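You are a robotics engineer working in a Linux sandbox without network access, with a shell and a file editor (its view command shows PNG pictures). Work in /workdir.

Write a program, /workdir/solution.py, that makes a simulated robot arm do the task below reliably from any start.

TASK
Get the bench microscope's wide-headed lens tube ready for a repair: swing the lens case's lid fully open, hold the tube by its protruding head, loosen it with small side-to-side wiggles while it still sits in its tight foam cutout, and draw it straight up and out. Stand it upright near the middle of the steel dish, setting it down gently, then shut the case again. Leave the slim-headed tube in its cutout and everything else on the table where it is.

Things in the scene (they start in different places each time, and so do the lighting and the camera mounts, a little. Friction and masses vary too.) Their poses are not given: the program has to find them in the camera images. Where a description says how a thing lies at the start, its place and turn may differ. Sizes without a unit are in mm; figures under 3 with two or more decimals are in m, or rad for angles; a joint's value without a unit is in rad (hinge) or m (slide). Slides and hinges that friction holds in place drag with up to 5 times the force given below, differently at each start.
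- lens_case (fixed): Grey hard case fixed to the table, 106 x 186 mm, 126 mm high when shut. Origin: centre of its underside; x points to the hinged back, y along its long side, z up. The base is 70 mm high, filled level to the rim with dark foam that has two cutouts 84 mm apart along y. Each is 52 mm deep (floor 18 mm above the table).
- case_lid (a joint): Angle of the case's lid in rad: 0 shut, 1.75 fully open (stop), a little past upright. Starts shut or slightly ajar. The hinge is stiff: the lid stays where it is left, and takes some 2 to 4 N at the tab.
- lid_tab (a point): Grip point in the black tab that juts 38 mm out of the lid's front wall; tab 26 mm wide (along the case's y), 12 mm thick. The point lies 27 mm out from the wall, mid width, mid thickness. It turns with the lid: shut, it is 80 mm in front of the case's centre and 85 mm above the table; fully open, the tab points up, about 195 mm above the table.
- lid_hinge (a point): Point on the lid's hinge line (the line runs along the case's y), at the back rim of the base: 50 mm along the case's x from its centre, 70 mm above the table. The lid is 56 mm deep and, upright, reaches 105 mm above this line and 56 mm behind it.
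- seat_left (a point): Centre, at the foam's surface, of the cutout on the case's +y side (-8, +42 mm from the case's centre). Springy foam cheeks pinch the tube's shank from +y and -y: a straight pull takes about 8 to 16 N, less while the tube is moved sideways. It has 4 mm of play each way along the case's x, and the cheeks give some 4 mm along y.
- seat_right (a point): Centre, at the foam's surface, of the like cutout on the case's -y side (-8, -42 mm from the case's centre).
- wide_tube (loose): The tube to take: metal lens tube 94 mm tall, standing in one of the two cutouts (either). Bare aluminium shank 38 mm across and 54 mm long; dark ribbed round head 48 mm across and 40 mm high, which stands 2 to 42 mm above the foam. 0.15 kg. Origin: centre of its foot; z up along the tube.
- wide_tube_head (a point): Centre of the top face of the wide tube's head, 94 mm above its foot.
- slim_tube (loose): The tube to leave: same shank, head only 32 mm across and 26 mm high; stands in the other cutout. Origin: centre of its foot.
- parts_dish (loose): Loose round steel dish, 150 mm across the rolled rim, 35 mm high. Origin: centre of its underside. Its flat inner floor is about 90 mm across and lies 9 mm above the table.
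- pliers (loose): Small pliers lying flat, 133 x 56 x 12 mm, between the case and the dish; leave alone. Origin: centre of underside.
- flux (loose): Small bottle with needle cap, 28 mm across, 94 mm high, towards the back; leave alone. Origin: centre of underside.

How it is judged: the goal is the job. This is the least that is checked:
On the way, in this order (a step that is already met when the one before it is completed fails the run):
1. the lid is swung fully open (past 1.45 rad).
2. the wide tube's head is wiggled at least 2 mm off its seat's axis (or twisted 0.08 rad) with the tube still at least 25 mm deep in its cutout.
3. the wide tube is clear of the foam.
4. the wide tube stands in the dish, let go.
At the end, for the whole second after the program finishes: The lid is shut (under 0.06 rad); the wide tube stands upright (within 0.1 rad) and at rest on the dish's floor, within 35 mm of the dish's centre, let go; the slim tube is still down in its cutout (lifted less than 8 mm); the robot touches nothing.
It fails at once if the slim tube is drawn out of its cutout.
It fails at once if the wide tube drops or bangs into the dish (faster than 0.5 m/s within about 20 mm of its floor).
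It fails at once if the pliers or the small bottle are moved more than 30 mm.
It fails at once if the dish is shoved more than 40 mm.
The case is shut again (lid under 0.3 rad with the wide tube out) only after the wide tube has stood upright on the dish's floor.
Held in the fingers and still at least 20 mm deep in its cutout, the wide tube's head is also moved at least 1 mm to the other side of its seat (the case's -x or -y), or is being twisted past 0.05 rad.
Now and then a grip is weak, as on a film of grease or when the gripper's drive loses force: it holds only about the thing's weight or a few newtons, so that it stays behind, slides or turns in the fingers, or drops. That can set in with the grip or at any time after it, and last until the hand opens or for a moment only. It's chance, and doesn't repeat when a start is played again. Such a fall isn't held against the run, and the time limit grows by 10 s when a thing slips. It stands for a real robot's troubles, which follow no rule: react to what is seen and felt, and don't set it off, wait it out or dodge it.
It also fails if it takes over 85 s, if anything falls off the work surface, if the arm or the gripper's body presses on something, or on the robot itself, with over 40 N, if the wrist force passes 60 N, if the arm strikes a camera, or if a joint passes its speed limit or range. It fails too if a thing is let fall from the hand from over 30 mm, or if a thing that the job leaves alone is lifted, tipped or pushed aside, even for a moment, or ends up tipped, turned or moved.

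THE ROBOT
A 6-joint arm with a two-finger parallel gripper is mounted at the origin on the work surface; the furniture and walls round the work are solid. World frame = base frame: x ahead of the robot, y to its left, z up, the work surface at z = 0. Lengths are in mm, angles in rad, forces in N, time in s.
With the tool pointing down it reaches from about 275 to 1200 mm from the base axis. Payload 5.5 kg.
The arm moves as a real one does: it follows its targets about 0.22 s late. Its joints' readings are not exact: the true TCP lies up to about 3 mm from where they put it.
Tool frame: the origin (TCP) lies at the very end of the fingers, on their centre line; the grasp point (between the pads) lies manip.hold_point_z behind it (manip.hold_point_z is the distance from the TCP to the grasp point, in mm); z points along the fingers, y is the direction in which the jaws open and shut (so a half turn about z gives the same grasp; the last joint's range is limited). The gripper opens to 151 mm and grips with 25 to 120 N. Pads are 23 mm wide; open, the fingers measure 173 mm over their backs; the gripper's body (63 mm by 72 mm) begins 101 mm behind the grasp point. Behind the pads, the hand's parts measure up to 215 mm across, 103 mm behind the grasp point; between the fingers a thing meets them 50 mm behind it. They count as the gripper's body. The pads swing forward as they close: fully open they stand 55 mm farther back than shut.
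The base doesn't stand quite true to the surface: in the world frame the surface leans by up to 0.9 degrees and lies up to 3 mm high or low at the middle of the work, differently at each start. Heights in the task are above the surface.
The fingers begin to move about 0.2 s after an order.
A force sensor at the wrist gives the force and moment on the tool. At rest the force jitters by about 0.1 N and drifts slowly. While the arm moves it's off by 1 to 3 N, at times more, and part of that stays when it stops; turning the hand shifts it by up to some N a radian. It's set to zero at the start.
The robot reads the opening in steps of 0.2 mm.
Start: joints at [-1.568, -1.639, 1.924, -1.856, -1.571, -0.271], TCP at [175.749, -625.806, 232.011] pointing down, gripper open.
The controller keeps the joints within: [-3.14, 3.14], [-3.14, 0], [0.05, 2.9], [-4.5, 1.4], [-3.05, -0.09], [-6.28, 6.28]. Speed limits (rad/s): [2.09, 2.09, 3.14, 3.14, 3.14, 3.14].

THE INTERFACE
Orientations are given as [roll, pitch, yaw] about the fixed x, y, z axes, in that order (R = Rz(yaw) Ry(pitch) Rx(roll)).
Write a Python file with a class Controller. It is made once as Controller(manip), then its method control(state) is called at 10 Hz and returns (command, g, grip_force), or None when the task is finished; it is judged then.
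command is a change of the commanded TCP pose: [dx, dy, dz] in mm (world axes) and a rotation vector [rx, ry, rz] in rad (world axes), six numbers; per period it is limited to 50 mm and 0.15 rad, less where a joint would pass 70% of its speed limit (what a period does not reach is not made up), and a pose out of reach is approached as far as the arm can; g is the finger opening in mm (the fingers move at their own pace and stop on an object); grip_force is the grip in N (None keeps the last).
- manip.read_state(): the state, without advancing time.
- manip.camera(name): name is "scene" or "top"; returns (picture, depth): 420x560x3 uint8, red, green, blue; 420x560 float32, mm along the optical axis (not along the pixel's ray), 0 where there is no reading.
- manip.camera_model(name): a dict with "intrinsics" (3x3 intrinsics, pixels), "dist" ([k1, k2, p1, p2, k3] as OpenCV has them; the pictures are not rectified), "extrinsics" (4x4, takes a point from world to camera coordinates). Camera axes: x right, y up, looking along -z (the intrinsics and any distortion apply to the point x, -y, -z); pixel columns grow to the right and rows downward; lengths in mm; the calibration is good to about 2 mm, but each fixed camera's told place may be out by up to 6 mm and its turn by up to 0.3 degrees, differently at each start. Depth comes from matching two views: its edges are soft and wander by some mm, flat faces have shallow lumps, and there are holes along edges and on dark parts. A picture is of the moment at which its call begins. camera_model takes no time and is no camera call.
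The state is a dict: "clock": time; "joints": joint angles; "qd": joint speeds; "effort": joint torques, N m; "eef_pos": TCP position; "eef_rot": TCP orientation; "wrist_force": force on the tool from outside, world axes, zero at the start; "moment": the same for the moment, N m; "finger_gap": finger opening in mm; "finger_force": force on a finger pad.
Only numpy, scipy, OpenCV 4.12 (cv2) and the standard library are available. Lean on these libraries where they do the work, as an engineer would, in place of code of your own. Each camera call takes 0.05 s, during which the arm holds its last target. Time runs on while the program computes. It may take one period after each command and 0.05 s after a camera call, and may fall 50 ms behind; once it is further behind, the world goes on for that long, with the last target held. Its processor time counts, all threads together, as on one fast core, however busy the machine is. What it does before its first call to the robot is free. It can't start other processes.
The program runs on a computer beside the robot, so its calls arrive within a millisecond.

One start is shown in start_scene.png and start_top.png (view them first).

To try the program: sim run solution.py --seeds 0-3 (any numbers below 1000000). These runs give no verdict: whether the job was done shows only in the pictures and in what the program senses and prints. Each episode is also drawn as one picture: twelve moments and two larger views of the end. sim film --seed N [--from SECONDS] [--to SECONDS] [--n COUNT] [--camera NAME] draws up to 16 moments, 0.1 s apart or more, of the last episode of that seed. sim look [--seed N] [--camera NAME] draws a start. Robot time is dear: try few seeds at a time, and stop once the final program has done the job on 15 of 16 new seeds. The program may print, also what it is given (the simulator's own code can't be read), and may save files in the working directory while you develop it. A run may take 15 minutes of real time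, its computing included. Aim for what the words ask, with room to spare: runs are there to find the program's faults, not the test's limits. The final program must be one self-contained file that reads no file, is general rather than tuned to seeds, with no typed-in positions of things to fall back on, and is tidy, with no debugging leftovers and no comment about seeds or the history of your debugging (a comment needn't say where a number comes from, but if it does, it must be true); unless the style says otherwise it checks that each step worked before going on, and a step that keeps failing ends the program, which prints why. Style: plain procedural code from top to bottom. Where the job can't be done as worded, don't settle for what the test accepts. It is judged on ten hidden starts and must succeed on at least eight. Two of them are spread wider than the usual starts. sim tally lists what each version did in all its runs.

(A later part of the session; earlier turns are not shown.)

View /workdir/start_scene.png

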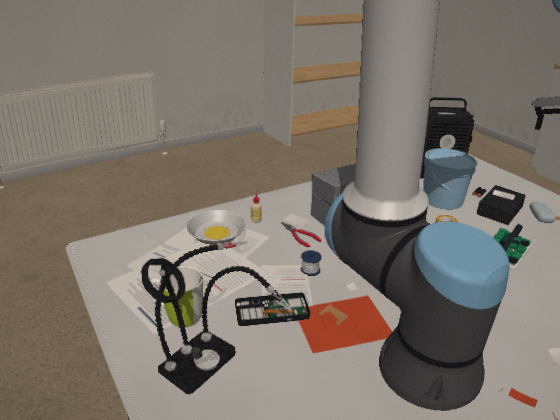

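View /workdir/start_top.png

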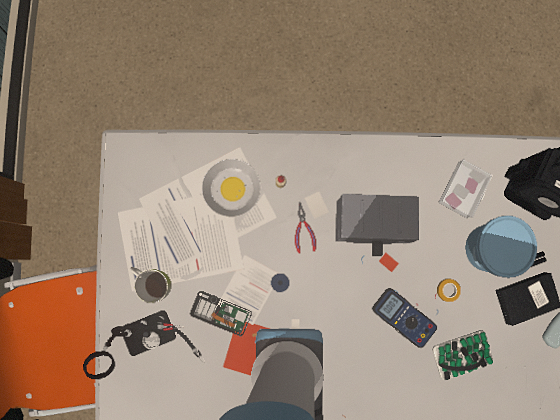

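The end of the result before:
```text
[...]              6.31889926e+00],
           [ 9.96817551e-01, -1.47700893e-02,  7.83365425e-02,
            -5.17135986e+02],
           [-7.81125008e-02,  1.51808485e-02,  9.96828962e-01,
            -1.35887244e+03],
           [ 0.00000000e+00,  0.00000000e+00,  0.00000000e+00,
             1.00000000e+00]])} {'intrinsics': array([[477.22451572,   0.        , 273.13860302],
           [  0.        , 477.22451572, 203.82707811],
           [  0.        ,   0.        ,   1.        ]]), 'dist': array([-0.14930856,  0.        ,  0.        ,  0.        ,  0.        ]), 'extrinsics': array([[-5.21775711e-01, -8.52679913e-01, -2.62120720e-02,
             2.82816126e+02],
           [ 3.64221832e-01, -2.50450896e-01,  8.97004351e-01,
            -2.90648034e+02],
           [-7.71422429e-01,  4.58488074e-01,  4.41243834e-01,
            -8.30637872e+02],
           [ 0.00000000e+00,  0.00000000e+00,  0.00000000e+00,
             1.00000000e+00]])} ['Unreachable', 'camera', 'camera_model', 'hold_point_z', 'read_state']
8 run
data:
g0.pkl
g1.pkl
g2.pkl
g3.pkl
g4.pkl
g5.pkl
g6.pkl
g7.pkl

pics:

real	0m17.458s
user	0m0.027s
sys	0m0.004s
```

```bash
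cd /workdir; cat > v1.py <<'E'
import pickle,numpy as np,cv2
def cloud(dep,m):
    K=m['intrinsics'];v,u=np.mgrid[:420,:560]
    n=cv2.undistortPoints(np.stack([u,v],-1).reshape(-1,1,2).astype(np.float32),K,m['dist']).reshape(420,560,2)
    pc=np.stack([n[...,0]*dep,-n[...,1]*dep,-dep],-1)
    T=np.linalg.inv(m['extrinsics'])
    return pc@T[:3,:3].T+T[:3,3]
if __name__=='__main__':
  A=[];S=[]
  for i in range(8):
    d=pickle.load(open(f'data/g{i}.pkl','rb'))
    im,dep=d['top'][0];P=cloud(dep,d['top_m'])
    print(np.linalg.inv(d['top_m']['extrinsics'])[:3,3],np.linalg.inv(d['scene_m']['extrinsics'])[:3,3])
    h=cv2.applyColorMap(np.clip((P[...,2]+10)*1.7,0,255).astype(np.uint8),cv2.COLORMAP_TURBO);h[dep==0]=0
    A.append(np.hstack([im[100:380,:,::-1],h[100:380]]));S.append(d['scene'][0][0][...,::-1])
  cv2.imwrite('pics/a.png',np.vstack(A[:4]));cv2.imwrite('pics/b.png',np.vstack(A[4:]))
  cv2.imwrite('pics/s.png',np.vstack([np.hstack(S[:3]),np.hstack(S[3:6])]))
E
python3 v1.py
```

View /workdir/pics/a.png

View /workdir/pics/b.png

View /workdir/pics/s.png

```text
[ 398.31672627   13.29057975 1417.22261958] [-373.62495278  558.85751812  635.68554441]
[ 435.29361579   28.51912717 1398.62756226] [-344.78764625  569.16646349  649.11547553]
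[ 400.43749663    5.00593933 1425.41695163] [-375.32786168  543.23174567  647.28050679]
[ 418.51770852   26.33283441 1404.83221455] [-368.79054267  544.90031245  643.49327586]
[ 394.93676337    7.41101984 1423.27967075] [-361.87792481  569.65816707  643.96021222]
[ 432.41685266   29.27085752 1397.97497454] [-351.70698999  574.20108647  669.76421622]
[ 417.57525317    3.31564253 1428.65184315] [-344.07588011  576.3814874   674.70326421]
[ 409.44585207   19.30817365 1394.9857156 ] [-387.34574051  549.19612753  634.63958715]
```

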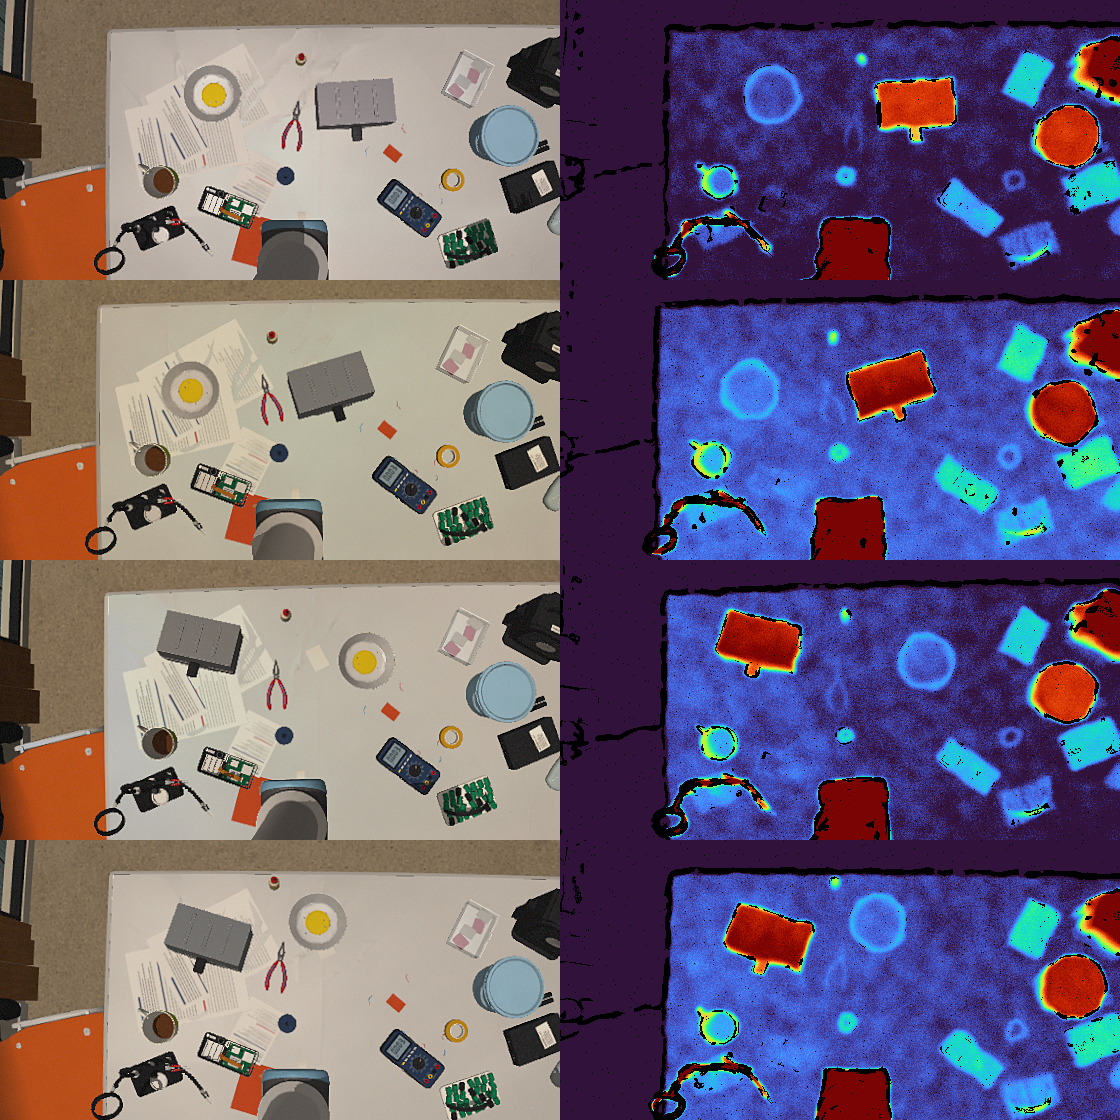

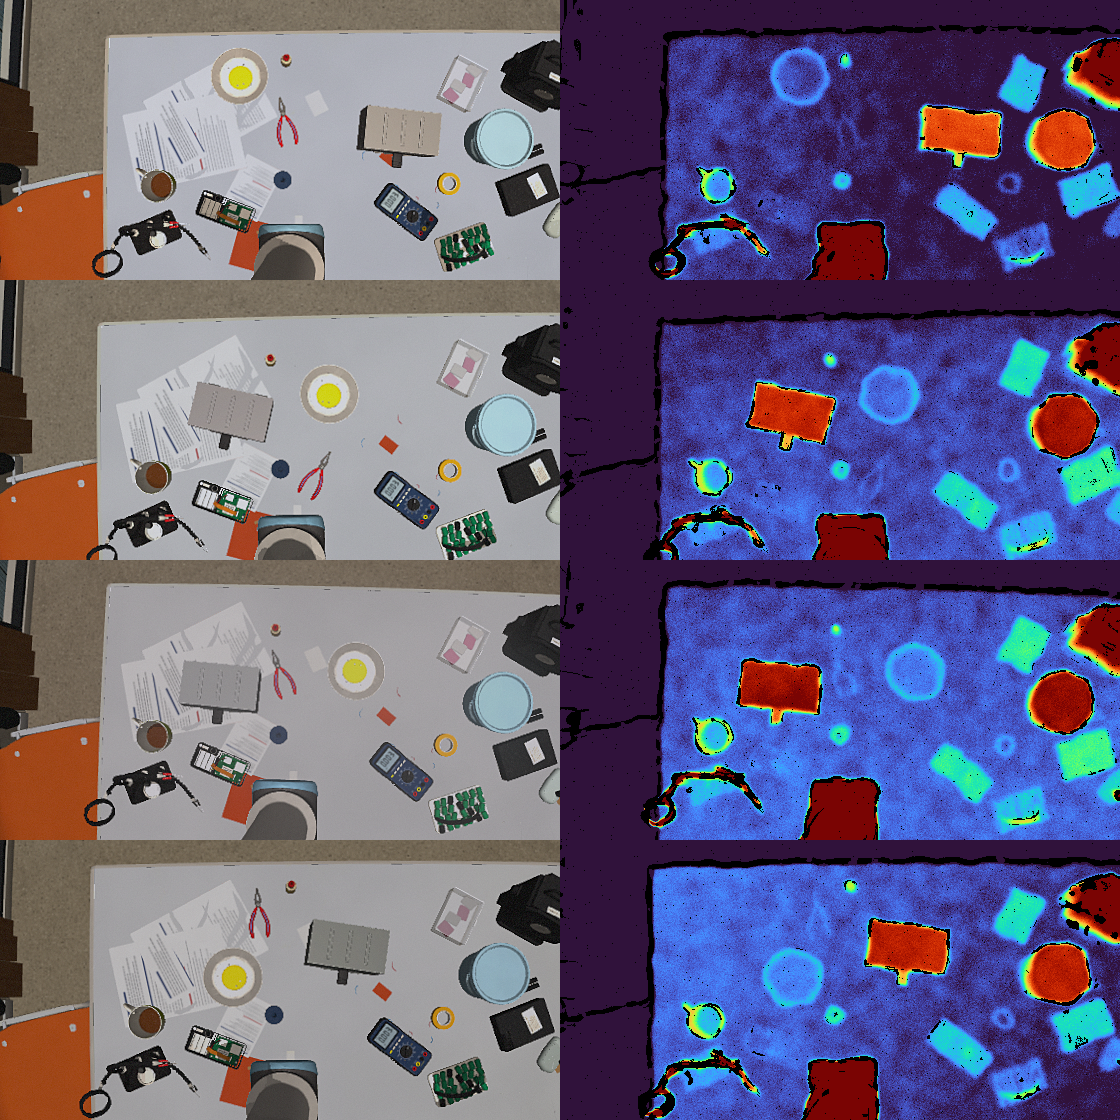

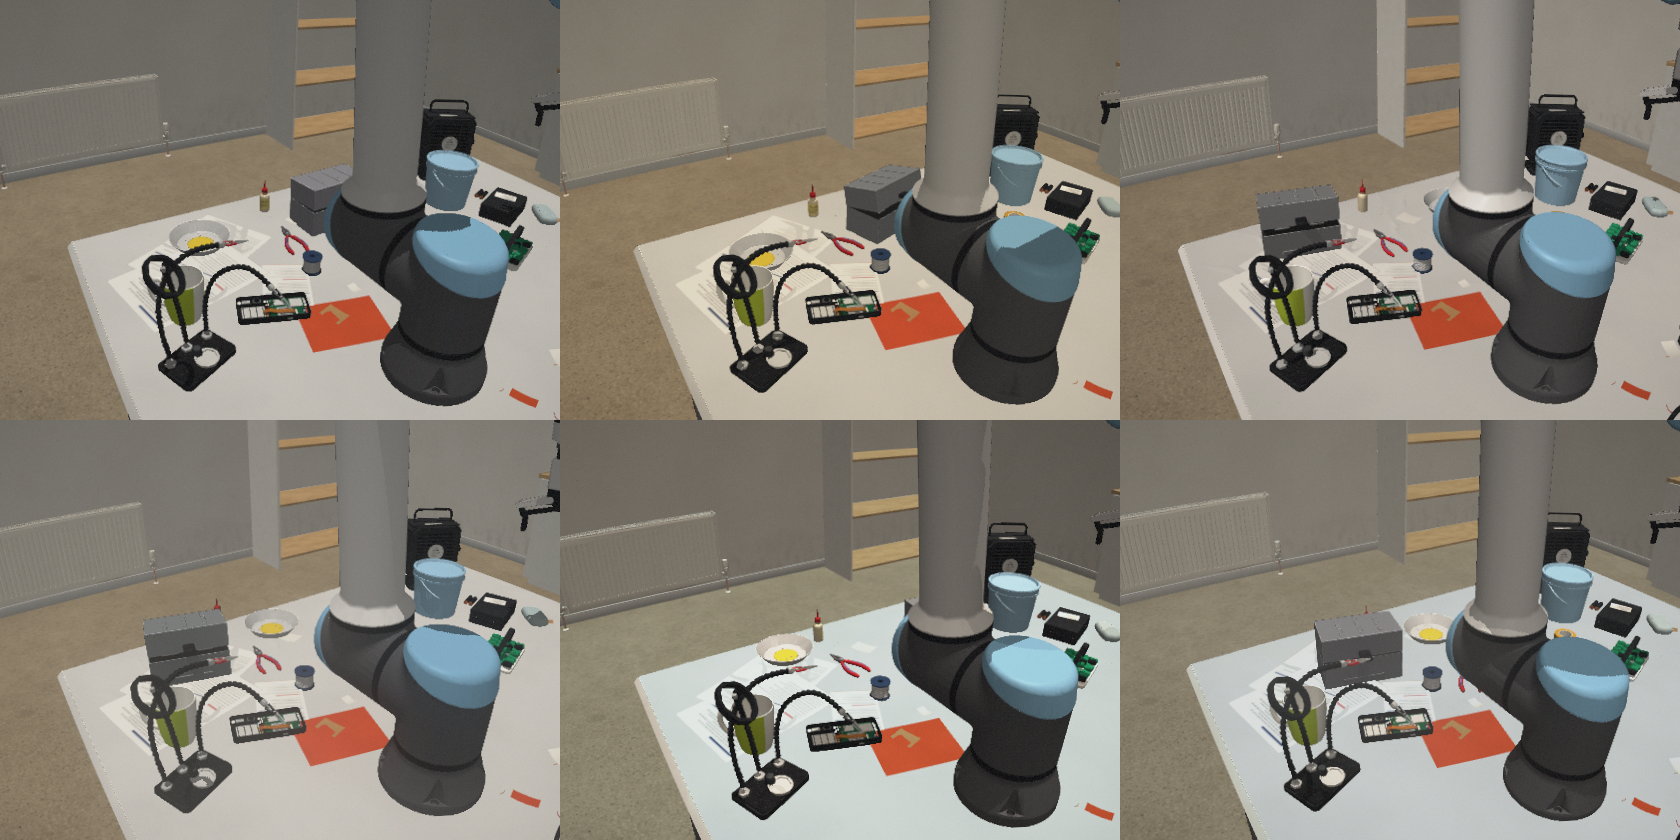

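```bash
cd /workdir; cat > v2.py <<'E'
import pickle,numpy as np,cv2
from v1 import cloud
A=[]
for i in range(8):
    d=pickle.load(open(f'data/g{i}.pkl','rb'))
    deps=np.array([x[1] for x in d['top']]); ok=(deps>0).all(0)
    im,dep=d['top'][0];P=cloud(np.where(ok,deps.mean(0),0),d['top_m'])
    m=ok&(P[...,0]>250)&(P[...,0]<850)&(abs(P[...,1])<450)&(abs(P[...,2])<35)
    Q=P[m];k=np.ones(len(Q),bool)
    for t in (10,6,4,4,4):
        c=np.linalg.lstsq(np.c_[Q[k,:2]-[600,0],np.ones(k.sum())],Q[k,2],rcond=None)[0]
        r=Q[:,2]-np.c_[Q[:,:2]-[600,0],np.ones(len(Q))]@c;k=abs(r)<t
    H=P[...,2]-(P[...,:2]-[600,0])@c[:2]-c[2]
    n,l,s,ce=cv2.connectedComponentsWithStats((ok&(H>100)&(H<190)).astype(np.uint8))
    for j in range(1,n):
        q=P[l==j]
        if s[j,4]>2000 and abs(q[:,1].mean())<380 and q[:,0].mean()>400:
            print(i,'plane',np.degrees(c[:2]).round(2),c[2].round(1),'sd',r[k].std().round(2),'frame diff',np.std((deps[0]-deps[1])[m]).round(2),q.mean(0).round(),np.percentile(H[l==j],[20,50,80]).round(1),cv2.minAreaRect(q[:,:2].astype(np.float32)))
            u,v=ce[j].astype(int)
            h=cv2.applyColorMap(np.clip((H-60)*2.5,0,255).astype(np.uint8),cv2.COLORMAP_TURBO);h[~ok]=0
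            A.append(cv2.resize(np.vstack([im[v-40:v+45,u-55:u+55,::-1],h[v-40:v+45,u-55:u+55]]),None,fx=4,fy=4,interpolation=cv2.INTER_NEAREST))
cv2.imwrite('pics/a.png',np.vstack([np.hstack(A[:4]),np.hstack(A[4:8])]))
E
python3 v2.py
```

View /workdir/pics/a.png

```text
0 plane [0.57 0.14] -6.4 sd 2.03 frame diff 5.02 [ 533. -160.  120.] [125.6 128.3 130.6] ((534.2672729492188, -162.9410400390625), (113.11767578125, 183.44479370117188), 4.483821392059326)
1 plane [-1.    0.31] 1.0 sd 1.99 frame diff 4.86 [520. -98. 133.] [126.  132.7 138.4] ((511.44866943359375, -103.95852661132812), (133.55540466308594, 189.89389038085938), 15.528719902038574)
2 plane [0.06 0.82] -1.5 sd 2.04 frame diff 5.01 [599. 220. 132.] [126.1 132.1 136.9] ((591.0223388671875, 226.92233276367188), (197.02024841308594, 142.0236053466797), 74.70311737060547)
3 plane [-0.23  0.62] 1.5 sd 2.02 frame diff 4.89 [570. 210. 133.] [125.4 130.4 135. ] ((561.2562255859375, 218.14291381835938), (194.59768676757812, 140.68112182617188), 71.99485778808594)
4 plane [-0.15  0.86] -7.5 sd 2.02 frame diff 5.09 [ 472. -273.  113.] [123.  125.8 127.9] ((472.95849609375, -276.73211669921875), (192.3498077392578, 104.37762451171875), 81.177001953125)
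5 plane [-0.93 -0.05] -1.8 sd 2.01 frame diff 4.92 [497. 134. 123.] [122.4 124.8 126.7] ((497.29150390625, 137.3816680908203), (187.64955139160156, 104.9195327758789), 75.30412292480469)
6 plane [-0.79  0.06] 3.6 sd 2.01 frame diff 5.07 [476. 160. 133.] [125.5 129.2 132.7] ((464.49383544921875, 163.11453247070312), (188.82327270507812, 138.29685974121094), 86.09371948242188)
7 plane [0.53 0.84] 5.2 sd 2.0 frame diff 4.87 [ 521. -157.  126.] [122.2 124.7 126.4] ((520.6983032226562, -162.0907440185547), (189.2161102294922, 112.83515167236328), 83.4873046875)
```

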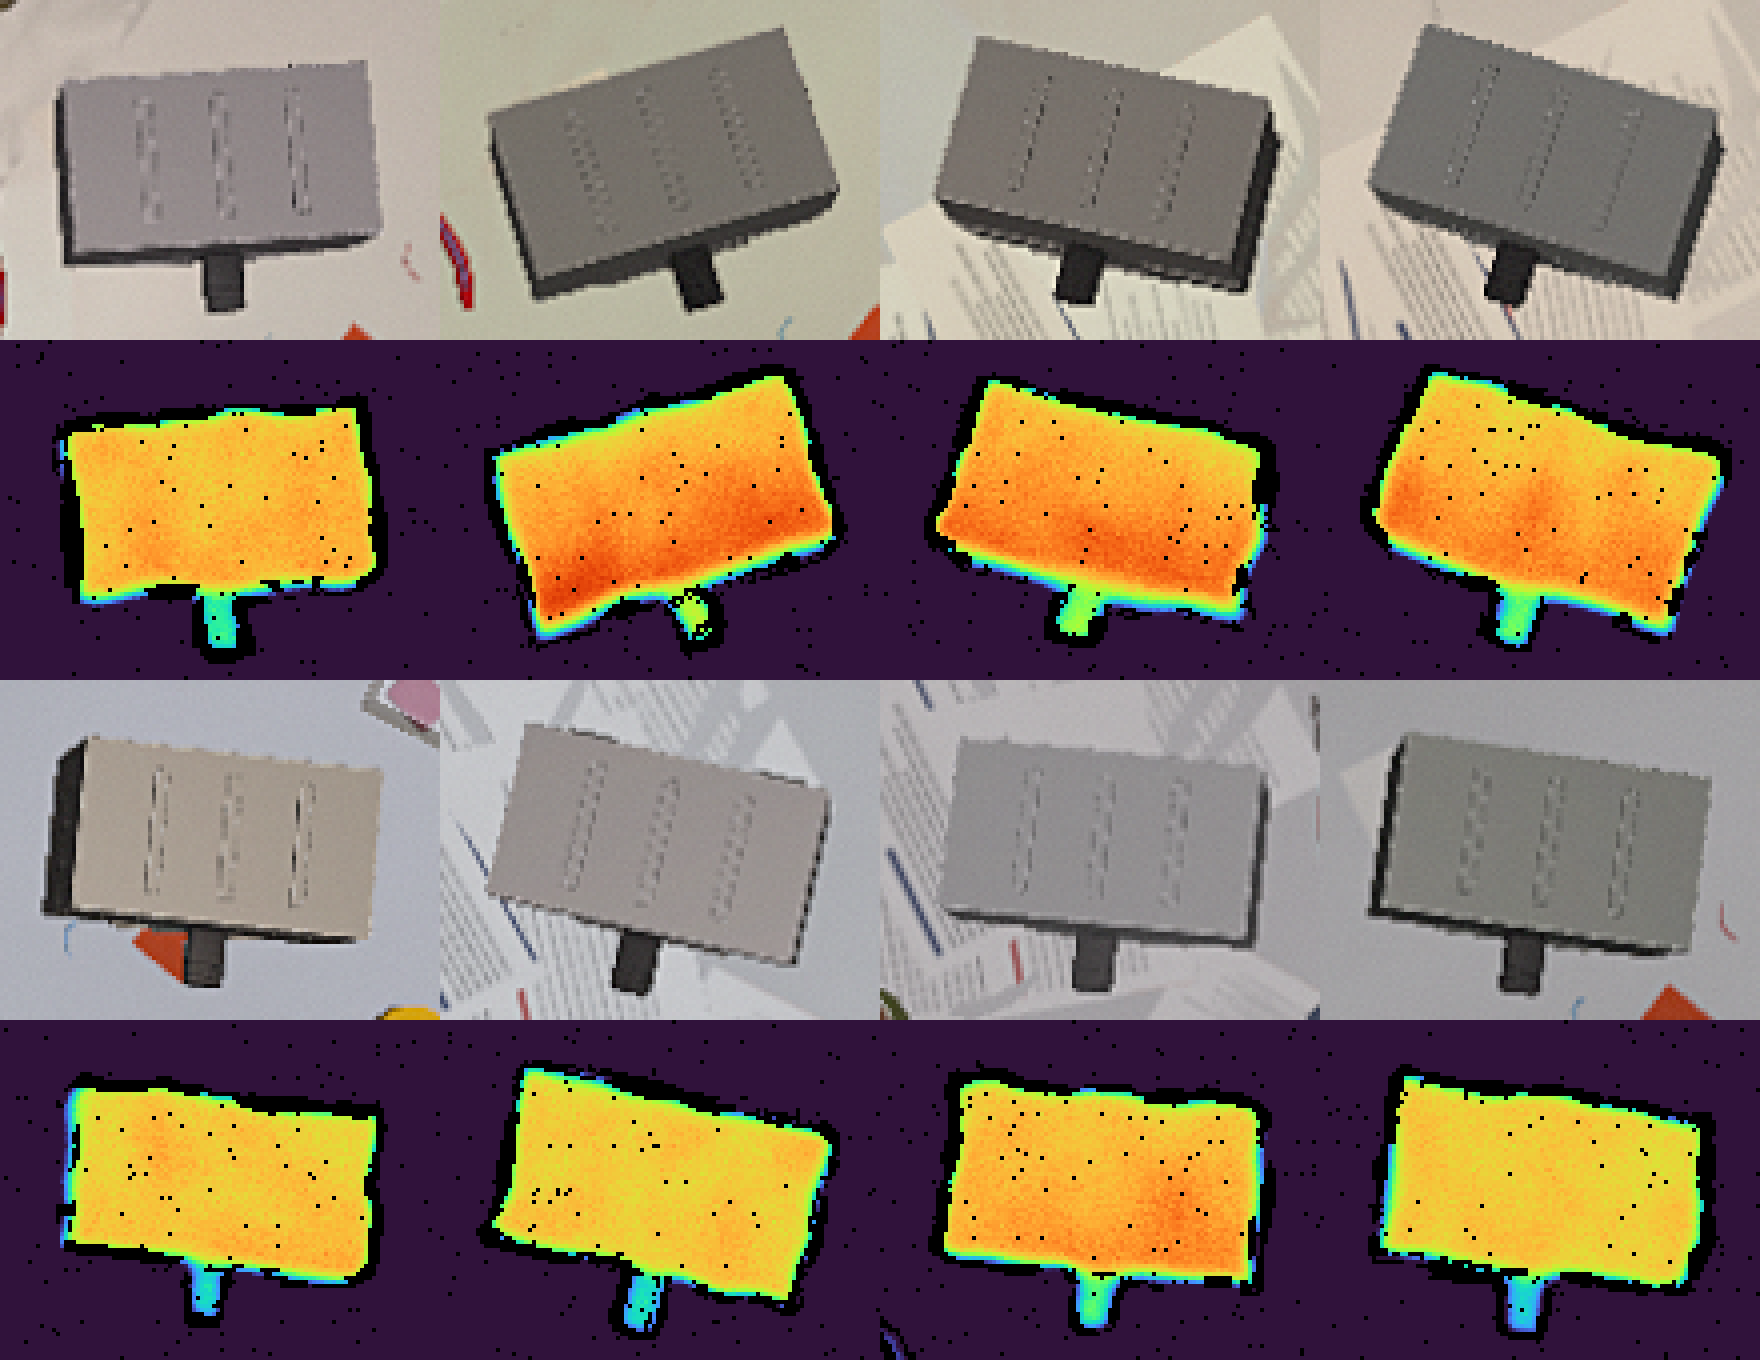

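```bash
cd /workdir; cat > per.py <<'E'
from types import SimpleNamespace
import cv2
import numpy as np
from scipy import ndimage, optimize
from scipy.spatial.transform import Rotation

HINGE = np.array([50.0, 0.0, 70.0])
UP = np.array([0.0, 0.0, 1.0])
def about_y(a): return Rotation.from_rotvec([0, a, 0]).as_matrix()
def about_z(a): return Rotation.from_rotvec([0, 0, a]).as_matrix()

def make_camera(model):
    K, dist = model["intrinsics"], model["dist"]
    pose = np.linalg.inv(model["extrinsics"])
    v, u = np.mgrid[:420, :560].astype(np.float32)
    n = cv2.undistortPoints(np.dstack([u, v]).reshape(-1, 1, 2), K, dist).reshape(420, 560, 2)
    rays = np.dstack([n[..., 0], -n[..., 1], -np.ones((420, 560))]) @ pose[:3, :3].T
    return SimpleNamespace(K=K, dist=dist, rot=pose[:3, :3], pos=pose[:3, 3], rays=rays)

def project(cam, points):
    local = (np.reshape(points, (-1, 3)) - cam.pos) @ cam.rot * [1, -1, -1]
    return cv2.projectPoints(local, np.zeros(3), np.zeros(3), cam.K, cam.dist)[0][:, 0]

def sample(image, px):
    return ndimage.map_coordinates(image, px.T[::-1], order=1, mode="nearest")

def fuse(cam, frames):
    colour = np.mean([f[0] for f in frames], axis=0, dtype=np.float32)
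    depths = np.array([f[1] for f in frames])
    count = (depths > 0).sum(axis=0)
    depth = np.where(count > 0, depths.sum(axis=0) / np.maximum(count, 1), np.nan)
    return colour, cam.pos + cam.rays * depth[..., None]

def fit_table(cloud):
    p = cloud[::3, ::3].reshape(-1, 3)
    p = p[(p[:, 0] > 250) & (p[:, 0] < 850) & (abs(p[:, 1]) < 450) & (abs(p[:, 2]) < 35)]
    A = np.c_[p[:, :2], np.ones(len(p))]
    keep = np.ones(len(p), bool)
    for band in (10, 6, 4, 4, 4):
        plane = np.linalg.lstsq(A[keep], p[keep, 2], rcond=None)[0]
        keep = abs(p[:, 2] - A @ plane) < band
    return plane

def table_z(plane, p):
    return p[..., 0] * plane[0] + p[..., 1] * plane[1] + plane[2]

def table_frame(plane, x, y, yaw):
    normal = np.array([-plane[0], -plane[1], 1.0])
    lean = Rotation.from_rotvec(np.cross(UP, normal / np.linalg.norm(normal))).as_matrix()
    return SimpleNamespace(pos=np.array([x, y, table_z(plane, np.array([x, y]))]), rot=lean @ about_z(yaw))

def to_world(frame, p): return frame.pos + np.asarray(p, float) @ frame.rot.T
def to_local(frame, p): return (p - frame.pos) @ frame.rot
def on_lid(p, angle): return HINGE + (np.asarray(p, float) - HINGE) @ about_y(angle).T

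def edge_points(edges, margin):
    inner, outer = [], []
    for a, b, out, n in edges:
        line = np.linspace(a, b, n)
        inner.append(line - margin * np.array(out)); outer.append(line + margin * np.array(out))
    return np.vstack(inner), np.vstack(outer)

def lid_angle(case, cloud, angles):
    p = to_local(case, cloud[np.isfinite(cloud[..., 0])])
    p = p[(abs(p[:, 1]) < 75) & (p[:, 0] > -60) & (p[:, 0] < 135) & (p[:, 2] > 60) & (p[:, 2] < 230)]
    scores = []
    for a in angles:
        q = on_lid(p, -a)
        top = np.exp(-((q[:, 2] - 126) / 5) ** 2) * (abs(q[:, 0]) < 50)
        front = np.exp(-((q[:, 0] + 53) / 5) ** 2) * (abs(q[:, 2] - 98) < 28)
        scores.append(np.maximum(top, front).sum())
    return angles[int(np.argmax(scores))]

def find_case(cam, plane, colour, cloud, free=False):
    height = cloud[..., 2] - table_z(plane, cloud)
    raised = ((height > 116) & (height < 175)).astype(np.uint8)
    raised = cv2.morphologyEx(raised, cv2.MORPH_OPEN, np.ones((3, 3)))
    count, labels, stats, _ = cv2.connectedComponentsWithStats(raised)
    best = None
    for i in np.flatnonzero(stats[:, cv2.CC_STAT_AREA] > 1200)[1:]:
        xy = cloud[labels == i][:, :2]
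        spread, axes = np.linalg.eigh(np.cov(xy.T))
        misfit = np.abs(np.sqrt(12 * spread) - [103, 183]).sum()
        print('  cand', np.sqrt(12*spread).round(), xy.mean(0).round())
        if misfit < 45 and (best is None or misfit < best[0]):
            best = misfit, labels == i, xy.mean(axis=0), np.arctan(axes[1, 0] / axes[0, 0])
    _, top, centre, yaw = best
    pose = np.array([*centre, yaw * 100])
    core = ndimage.binary_erosion(top, iterations=4)
    shade = np.median(colour[core], axis=0)
    unlike = np.clip(np.linalg.norm(colour - shade, axis=2) / 40, 0, 1)
    def cost(v, image, angle, margin, dims=(-53,53,93,-91)):
        f,b,w,t=dims
        edges=[((f,-85,126),(f,85,126),(-1,0,0),40),((b,-85,126),(b,85,126),(1,0,0),40),
           ((-45,w,126),(45,w,126),(0,1,0),30),((-45,-w,126),(45,-w,126),(0,-1,0),30)]
        inner, outer = edge_points(edges, margin)
        frame = table_frame(plane, v[0], v[1], v[2] / 100)
        s = sample(image, project(cam, to_world(frame, on_lid(np.vstack([inner, outer]), angle))))
        return s[:len(inner)].mean() - s[len(inner):].mean()
    for blur, margin in ((2.0, 5.0), (0.7, 1.5)):
        angle = lid_angle(table_frame(plane, pose[0], pose[1], pose[2] / 100), cloud, np.arange(0, 0.5, 0.01))
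        image = cv2.GaussianBlur(unlike, (0, 0), blur)
        r = optimize.minimize(cost, pose, (image, angle, margin), method="Nelder-Mead",
              options=dict(initial_simplex=pose + margin * np.vstack([np.zeros(3), np.eye(3)]), xatol=0.1, fatol=1e-3))
        print('  ',pose.round(1), r.x.round(1), round(angle,2), round(r.fun,2), r.nfev)
        pose = r.x
    if free:
        fn=lambda v: cost(v[:3], image, angle, 1.5, (-v[3],v[3],v[4],0))
        x0=np.r_[pose,53,93]
        r=optimize.minimize(fn,x0,method='Nelder-Mead',options=dict(initial_simplex=x0+np.vstack([np.zeros(5),np.eye(5)])))
        print('   free',r.x.round(1),r.fun)
    return table_frame(plane, pose[0], pose[1], pose[2] / 100), angle

def find_dish(plane, cloud):
    height = cloud[..., 2] - table_z(plane, cloud)
    ok = np.isfinite(height) & (cloud[..., 0] > 200) & (cloud[..., 0] < 1000) & (abs(cloud[..., 1]) < 600) & (height > -20)
    cell = 3.0
    ij = ((cloud[ok][:, :2] - [200, -600]) / cell).astype(int)
    total, count = np.zeros((2, 267, 400), np.float32)
    np.add.at(total, tuple(ij.T), np.minimum(height[ok], 60)); np.add.at(count, tuple(ij.T), 1)
    relief = cv2.GaussianBlur(total, (0, 0), 0.8) / (cv2.GaussianBlur(count, (0, 0), 0.8) + 1e-3)
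    r = cell * np.hypot(*np.mgrid[-29:30, -29:30])
    template = np.interp(r, [0, 45, 68, 73, 82], [9, 9, 27, 27, 0]).astype(np.float32)
    score = cv2.matchTemplate(relief, template, cv2.TM_CCOEFF_NORMED)
    _, peak, _, (j, i) = cv2.minMaxLoc(score)
    s2=score.copy(); cv2.circle(s2,(int(j),int(i)),25,0,-1)
    c=np.array([200, -600]) + (np.array([i, j]) + 29.5) * cell
    rr=np.hypot(*(cloud[ok][:,:2]-c).T)
    print('   dish',c,peak,s2.max(),[round(np.median(height[ok][(rr>a)&(rr<a+6)])) for a in range(0,96,6)])
    return c

if __name__=='__main__':
    import pickle,time
    A=[]
    for i in range(8):
        d=pickle.load(open(f'data/g{i}.pkl','rb'))
        cam=make_camera(d['top_m']);t=time.time()
        col,cl=fuse(cam,d['top']);pl=fit_table(cl)
        case,a=find_case(cam,pl,col,cl,True);c=find_dish(pl,cl);print(i,time.time()-t)
        im=cv2.resize(col[...,::-1].astype(np.uint8),None,fx=4,fy=4,interpolation=cv2.INTER_CUBIC)
        for poly in ([(-53,-93,126),(53,-93,126),(53,93,126),(-53,93,126)],[(-53,-13,91),(-91,-13,91),(-91,13,91),(-53,13,91)]):
            px=project(cam,to_world(case,on_lid(poly,a)));cv2.polylines(im,[(px*4+1.5).round().astype(int)],True,(0,255,0),1)
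        u,v=(project(cam,case.pos+[0,0,126])[0]*4).astype(int)
        t=np.linspace(0,6.3,40);px=project(cam,np.c_[c[0]+75*np.cos(t),c[1]+75*np.sin(t),0*t+35+table_z(pl,c)]);cv2.polylines(im,[(px*4+1.5).round().astype(int)],True,(0,255,0),1)
        u2,v2=(px.mean(0)*4).astype(int)
        A.append(np.vstack([im[v-150:v+190,u-220:u+220],im[v2-140:v2+140,u2-220:u2+220]]))
    cv2.imwrite('pics/a.png',np.vstack([np.hstack(A[:4]),np.hstack(A[4:8])]))
E
python3 per.py
```

View /workdir/pics/a.png

```text
  cand [100. 174.] [ 534. -160.]
  cand [122. 135.] [ 448. -537.]
   [ 533.5 -160.2    2.8] [ 536.1 -160.1    5.2] 0.05 -0.52 50
   [ 536.1 -160.1    5.2] [ 535.4 -159.9    5.5] 0.05 -0.34 37
   free [ 535.6 -160.     5.5   52.3   92.4] -0.34968698024749756
   dish [573.5 205.5] 0.9131242632865906 0.47941807 [9, 8, 7, 7, 7, 7, 7, 7, 8, 12, 19, 24, 20, 8, 2, 1]
0 0.16033387184143066
  cand [ 98. 179.] [521. -97.]
  cand [122. 136.] [ 446. -519.]
   [521.  -97.4  29.6] [515.5 -98.6  27. ] 0.16 -0.58 57
   [515.5 -98.6  27. ] [514.6 -98.9  26.8] 0.17 -0.33 43
   free [514.6 -98.9  27.2  51.7  91.1] -0.4348088502883911
   dish [519.5 253.5] 0.9159840941429138 0.4566558 [8, 8, 7, 7, 8, 7, 7, 7, 8, 12, 19, 22, 16, 5, 2, 1]
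1 0.1347508430480957
  cand [101. 181.] [601. 220.]
  cand [123. 136.] [ 454. -530.]
   [601.  220.1 -26.4] [601.4 224.6 -24.5] 0.14 -0.56 47
   [601.4 224.6 -24.5] [600.2 224.5 -24.6] 0.15 -0.35 45
   free [601.  224.3 -24.   51.5  91.9] -0.3805758059024811
   dish [ 552.5 -202.5] 0.9296719431877136 0.49545294 [8, 9, 9, 9, 9, 9, 9, 9, 11, 16, 22, 24, 20, 7, 2, 0]
2 0.1313784122467041
  cand [103. 182.] [571. 210.]
  cand [126. 137.] [ 453. -530.]
   [571.2 209.7 -28.4] [570.8 213.4 -29.4] 0.11 -0.59 53
   [570.8 213.4 -29.4] [570.7 213.1 -29.5] 0.11 -0.38 37
   free [570.6 213.2 -29.3  52.1  92.1] -0.41913291811943054
   dish [624.5 -58.5] 0.9261720180511475 0.4805208 [7, 6, 6, 6, 7, 7, 8, 8, 10, 15, 21, 23, 17, 6, 2, 1]
3 0.12640666961669922
  cand [ 94. 178.] [ 472. -274.]
  cand [122. 133.] [ 446. -531.]
   [ 471.9 -273.6  -17.3] [ 474.5 -275.2  -13.5] 0.01 -0.52 49
   [ 474.5 -275.2  -13.5] [ 476.1 -275.   -14.5] 0.01 -0.3 38
   free [ 474.7 -274.8  -13.6   50.8   92.2] -0.3974701166152954
   dish [636.5 127.5] 0.9263778328895569 0.47707576 [8, 8, 8, 8, 7, 7, 7, 7, 9, 13, 20, 23, 18, 7, 1, 0]
4 0.14519119262695312
  cand [ 95. 175.] [497. 134.]
  cand [125. 135.] [ 443. -524.]
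   [496.8 134.4 -25.3] [497.2 136.8 -25.5] 0.0 -0.54 48
   [497.2 136.8 -25.5] [497.  137.1 -23.3] 0.0 -0.29 38
   free [497.8 137.2 -25.8  51.   91.1] -0.4026554226875305
   dish [ 540.5 -109.5] 0.9129409193992615 0.43268827 [10, 10, 9, 9, 8, 8, 8, 8, 9, 13, 20, 23, 17, 5, 1, 1]
5 0.13808512687683105
  cand [100. 178.] [476. 159.]
  cand [122. 133.] [ 454. -531.]
   [476.2 159.5  -6.9] [475.  162.9  -7.8] 0.08 -0.51 48
   [475.  162.9  -7.8] [474.1 162.2  -7.4] 0.08 -0.33 47
   free [475.1 162.1  -7.   50.9  92.5] -0.3716413974761963
   dish [ 528.5 -181.5] 0.9396271705627441 0.4768692 [6, 7, 7, 8, 8, 9, 8, 8, 9, 13, 19, 22, 18, 6, 1, -1]
6 0.14510893821716309
  cand [ 96. 175.] [ 521. -157.]
  cand [119. 131.] [ 453. -527.]
   [ 521.5 -156.9  -15.8] [ 524.6 -158.9  -16.4] 0.0 -0.52 52
   [ 524.6 -158.9  -16.4] [ 524.  -157.7  -16.3] 0.0 -0.32 35
   free [ 524.  -159.1  -16.    52.1   90.8] -0.3696135878562927
   dish [459.5 121.5] 0.9242057800292969 0.46724275 [9, 10, 9, 9, 9, 8, 8, 8, 10, 14, 21, 23, 14, 4, 1, 0]
7 0.13908839225769043
```

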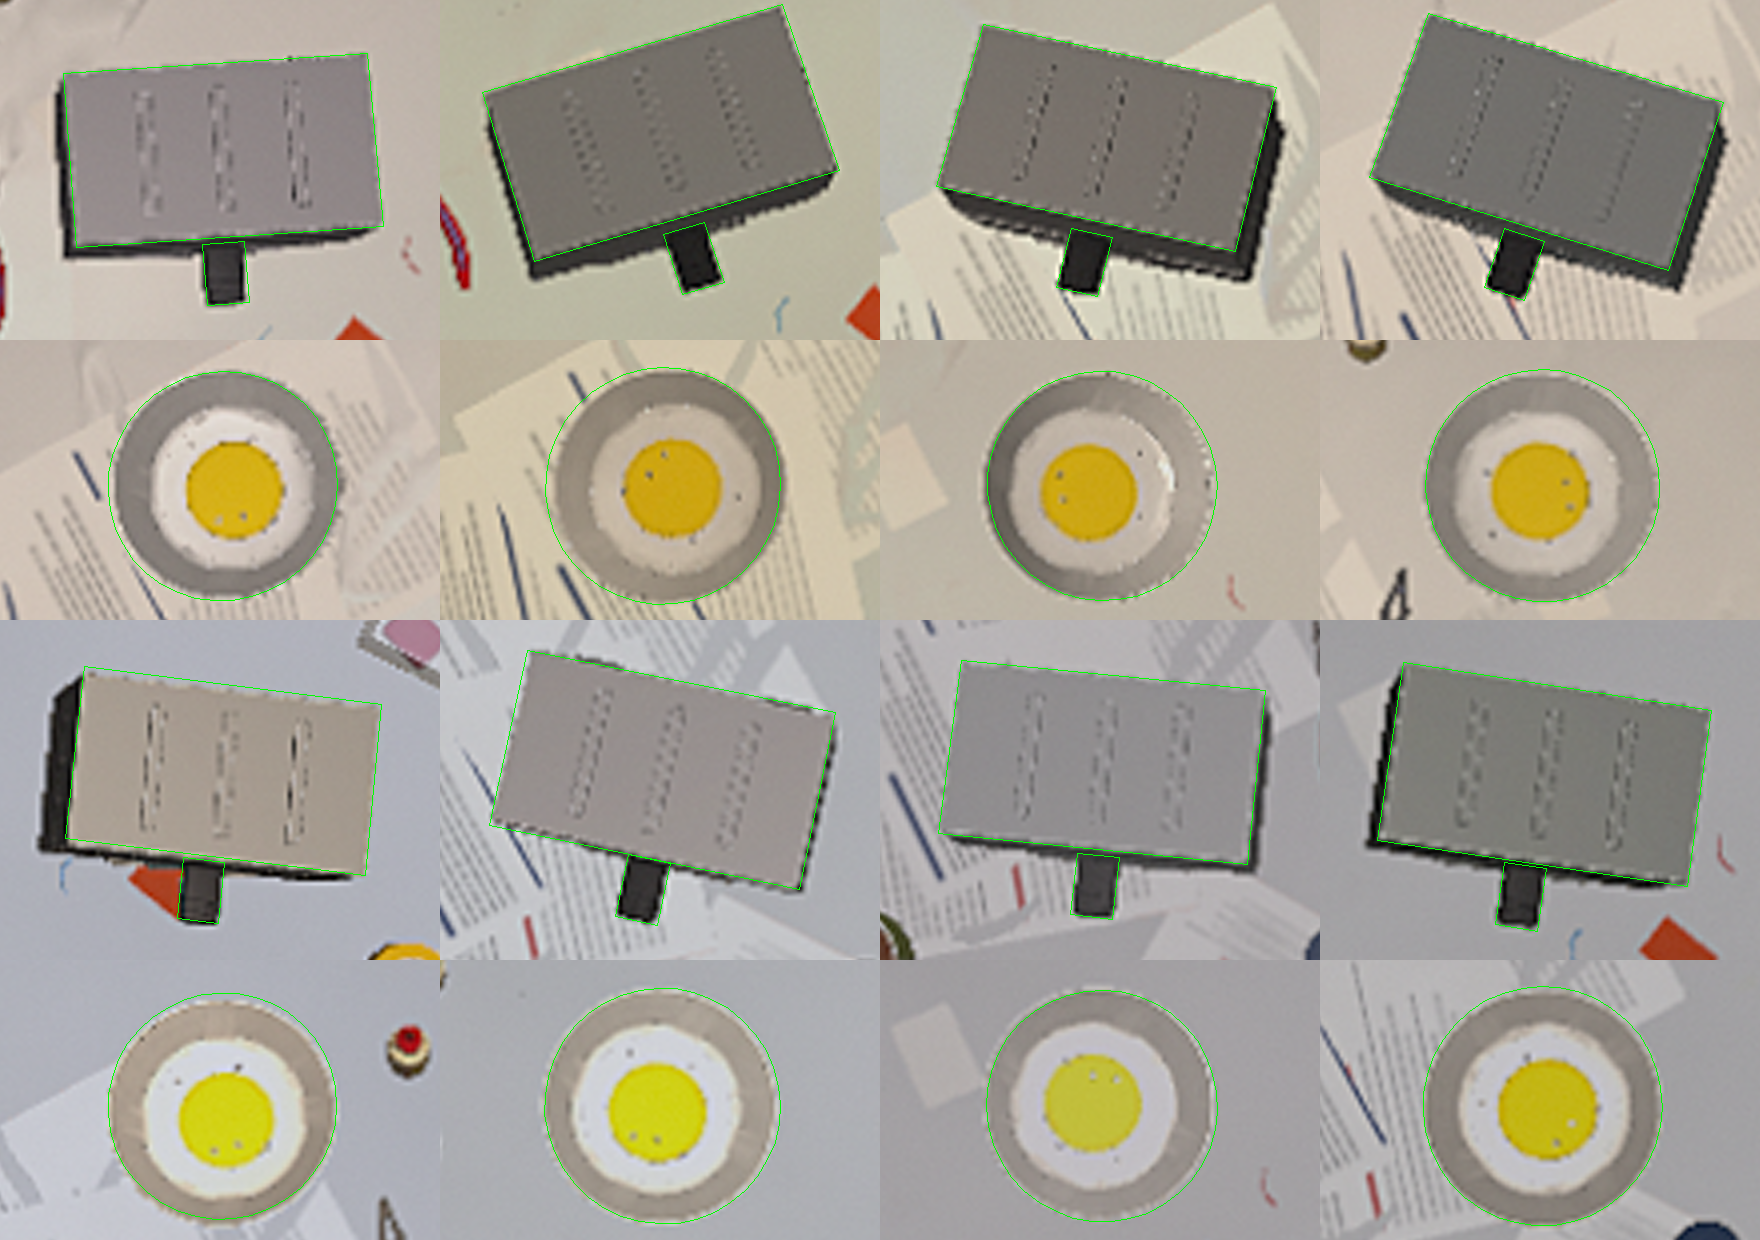

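```bash
cd /workdir; sed -i 's/dims=(-53,53,93,-91)/dims=(-51.5,51.5,92,-91)/; s/^\( *\)print(.*$/\1pass/' per.py
sed '/^if __name__/,$d' per.py > base.py
cat >> base.py <<'E'
import pickle
DOWN=np.diag([1.0,-1,-1])
def hand_rot(frame, tilt): return frame.rot @ about_y(-tilt) @ DOWN
def rotvec(a,b): return Rotation.from_matrix(b@a.T).as_rotvec()
def step(r,pos=None,rot=None):
    pos=r.pos if pos is None else pos; rot=r.rot if rot is None else rot
    c=np.r_[pos-r.pos,rotvec(r.rot,rot)]
    r.pos,r.rot=np.array(pos),rot
    s=r.state
    r.log.append(np.r_[s['clock'],r.pos,s['eef_pos'],s['wrist_force'],s['moment'],s['finger_gap'],s['finger_force'],r.gap,s['joints'],r.tag])
    yield c,r.gap,r.grip
def wait(r,t):
    for _ in range(round(t*10)): yield from step(r)
def move(r,pos,rot,speed=280):
    p0,r0=r.pos,r.rot;w=rotvec(r0,rot)
    d=np.linalg.norm(pos-p0)
    n=int(np.ceil(10*max(d/speed,np.linalg.norm(w)/0.8,np.sqrt(d/200),.2)))
    for i in range(1,n+1):
        s=(1-np.cos(np.pi*i/n))/2
        yield from step(r,p0+s*(pos-p0),Rotation.from_rotvec(s*w).as_matrix()@r0)
def touch(r,d,v,lim=4,maxd=30):
    yield from wait(r,.6)
    f0=r.state['wrist_force'].copy();p0=r.pos
    for i in range(int(maxd/v*10)):
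        yield from step(r,r.pos+d*v/10)
        if -(r.state['wrist_force']-f0)@d>lim: break
    p=r.state['eef_pos'].copy()
    yield from wait(r,.6)
    print('touch',p.round(1),r.state['eef_pos'].round(1),r.pos.round(1),(r.state['wrist_force']-f0).round(1))
    yield from move(r,r.pos-d*8,r.rot)
    return p
class Controller:
    def __init__(s,manip):
        st=manip.read_state()
        s.r=SimpleNamespace(m=manip,state=st,pos=st['eef_pos'].copy(),rot=Rotation.from_euler('xyz',st['eef_rot']).as_matrix(),gap=60,grip=40,log=[],tag=0,D={})
        s.g=job(s.r)
    def control(s,st):
        s.r.state=st
        c=next(s.g,None)
        if c is None:
            s.r.D['log']=np.array(s.r.log)
            pickle.dump(s.r.D,open('data/%s_%d.pkl'%(NAME,s.r.D['case'].pos[0]),'wb'))
        return c
E
cat base.py > e1.py; cat >> e1.py <<'E'
NAME='e1'
def job(r):
    cam=make_camera(r.m.camera_model('top'));r.D['cam']=r.m.camera_model('top')
    fr=[r.m.camera('top') for _ in range(3)];r.D['f0']=fr
    col,cl=fuse(cam,fr);pl=fit_table(cl);case,a=find_case(cam,pl,col,cl)
    r.D.update(case=case,a=a,pl=pl)
    print(case.pos,a,r.m.read_state()['clock'])
    dz=table_z(pl,np.array([550,0]));case=SimpleNamespace(pos=case.pos-[0,0,dz],rot=case.rot)
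    yield from move(r,np.array([330,-450,280.]),r.rot)
    for k,t in enumerate((.5,.7)):
        yield from move(r,to_world(case,[10,0,175]),hand_rot(case,t))
        yield from wait(r,.7)
        r.D['hand%d'%k]=(r.state,[r.m.camera('top') for _ in range(2)],r.m.camera('scene'))
        print(r.state['joints'].round(2),(r.state['eef_pos']-r.pos).round(2),r.state['finger_gap'])
    r.gap=0;r.tag=1
    yield from move(r,to_world(case,[38,30,140]),hand_rot(case,0))
    p=yield from touch(r,-case.rot[:,2],4,2);print('z',to_local(case,p))
    yield from move(r,to_world(case,[-85,50,170]),r.rot)
    yield from move(r,to_world(case,[-80,50,55]),r.rot);r.tag=2
    p=yield from touch(r,case.rot[:,0],4,2);print('x',to_local(case,p))
    tab=on_lid([-80,0,85],a)
    yield from move(r,to_world(case,tab+[-6,45,-12]),r.rot);r.tag=3
    p=yield from touch(r,-case.rot[:,1],5,2,40);print('y+',to_local(case,p))
    yield from move(r,r.pos+[0,0,35],r.rot)
    yield from move(r,to_world(case,tab+[-6,-45,23]),r.rot)
    yield from move(r,to_world(case,tab+[-6,-45,-12]),r.rot);r.tag=4
    p=yield from touch(r,case.rot[:,1],5,2,40);print('y-',to_local(case,p))
E
sim run e1.py --seeds 0-1; ls data run
```

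```text
seed 0: ran (31.45 s)
  peaks (forces smoothed over 0.04 s; joint_speed as a share of its limit): {'wrist_N': 15.52, 'joint_speed': 0.53}
  printed:
    [570.46652741 213.25078852   3.94468424] 0.11 0.15
    [ 0.2  -1.82  2.37 -2.56 -1.79  0.45] [-0.02 -0.05  0.  ] 59.903999999999996
    [ 0.28 -1.8   2.49 -2.87 -1.92  0.47] [ 0.    0.01 -0.03] 59.903999999999996
    touch [616.1 229.6 132. ] [616.2 229.7 131.7] [616.1 229.6 131.1] [-7.5 -1.  13.7]
    z [ 38.04758623  30.01699998 129.74373097]
    touch [515.2 281.5  58.3] [515.3 281.4  58. ] [516.1 281.2  58.3] [-8.9  2.8  4.4]
    x [-72.92792621  49.98618393  54.98027616]
    touch [497.8 259.6  90.3] [497.7 259.2  90.4] [497.4 258.3  90.3] [ 5.8 12.1 -6.4]
    y+ [-83.56991452  24.29812756  87.20392817]
    touch [484.1 214.   89.8] [484.2 214.3  89.8] [484.5 215.2  89.9] [ -5.2 -11.5   4.7]
    y- [-83.55947719 -23.26321387  87.15920757]
seed 1: ran (32.95 s)
  peaks (forces smoothed over 0.04 s; joint_speed as a share of its limit): {'wrist_N': 17.17, 'joint_speed': 0.51}
  printed:
    [514.60556245 -98.82319505   1.9429036 ] 0.17 0.15
    [-0.88 -2.11  2.47 -2.14 -1.13 -1.11] [-0.01 -0.03  0.01] 59.903999999999996
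    [-1.09 -2.22  2.59 -2.1  -0.9  -1.3 ] [-0.02 -0.   -0.02] 59.903999999999996
    touch [545.6 -60.5 131.1] [545.7 -60.6 130.8] [545.5 -60.5 130.2] [-7.6  2.2 15.5]
    z [ 38.04829928  29.95596483 131.36910526]
    touch [440.8 -68.   56.5] [441.  -68.   56.4] [441.7 -67.8  56.5] [-12.9  -2.    8. ]
    x [-63.73451221  50.00943214  54.97874947]
    touch [ 433.7 -106.9   96.2] [ 433.6 -107.2   95.8] [ 434.1 -108.2   96.2] [-3.8 11.1  4.3]
    y+ [-81.58283933  14.85305758  94.71422779]
    touch [ 446.4 -152.7   95.8] [ 446.4 -152.4   96.1] [ 446.1 -151.5   95.8] [ 3.8 -9.8 -5.9]
    y- [-81.59488009 -32.71863605  94.81508903]
seed 0 drawn, picture: /workdir/pics/film_10_0.png
seed 1 drawn, picture: /workdir/pics/film_10_1.png
2 run
data:
e1_514.pkl
e1_570.pkl
g0.pkl
g1.pkl
g2.pkl
g3.pkl
g4.pkl
g5.pkl
g6.pkl
g7.pkl
ls: cannot access 'run': No such file or directory
```

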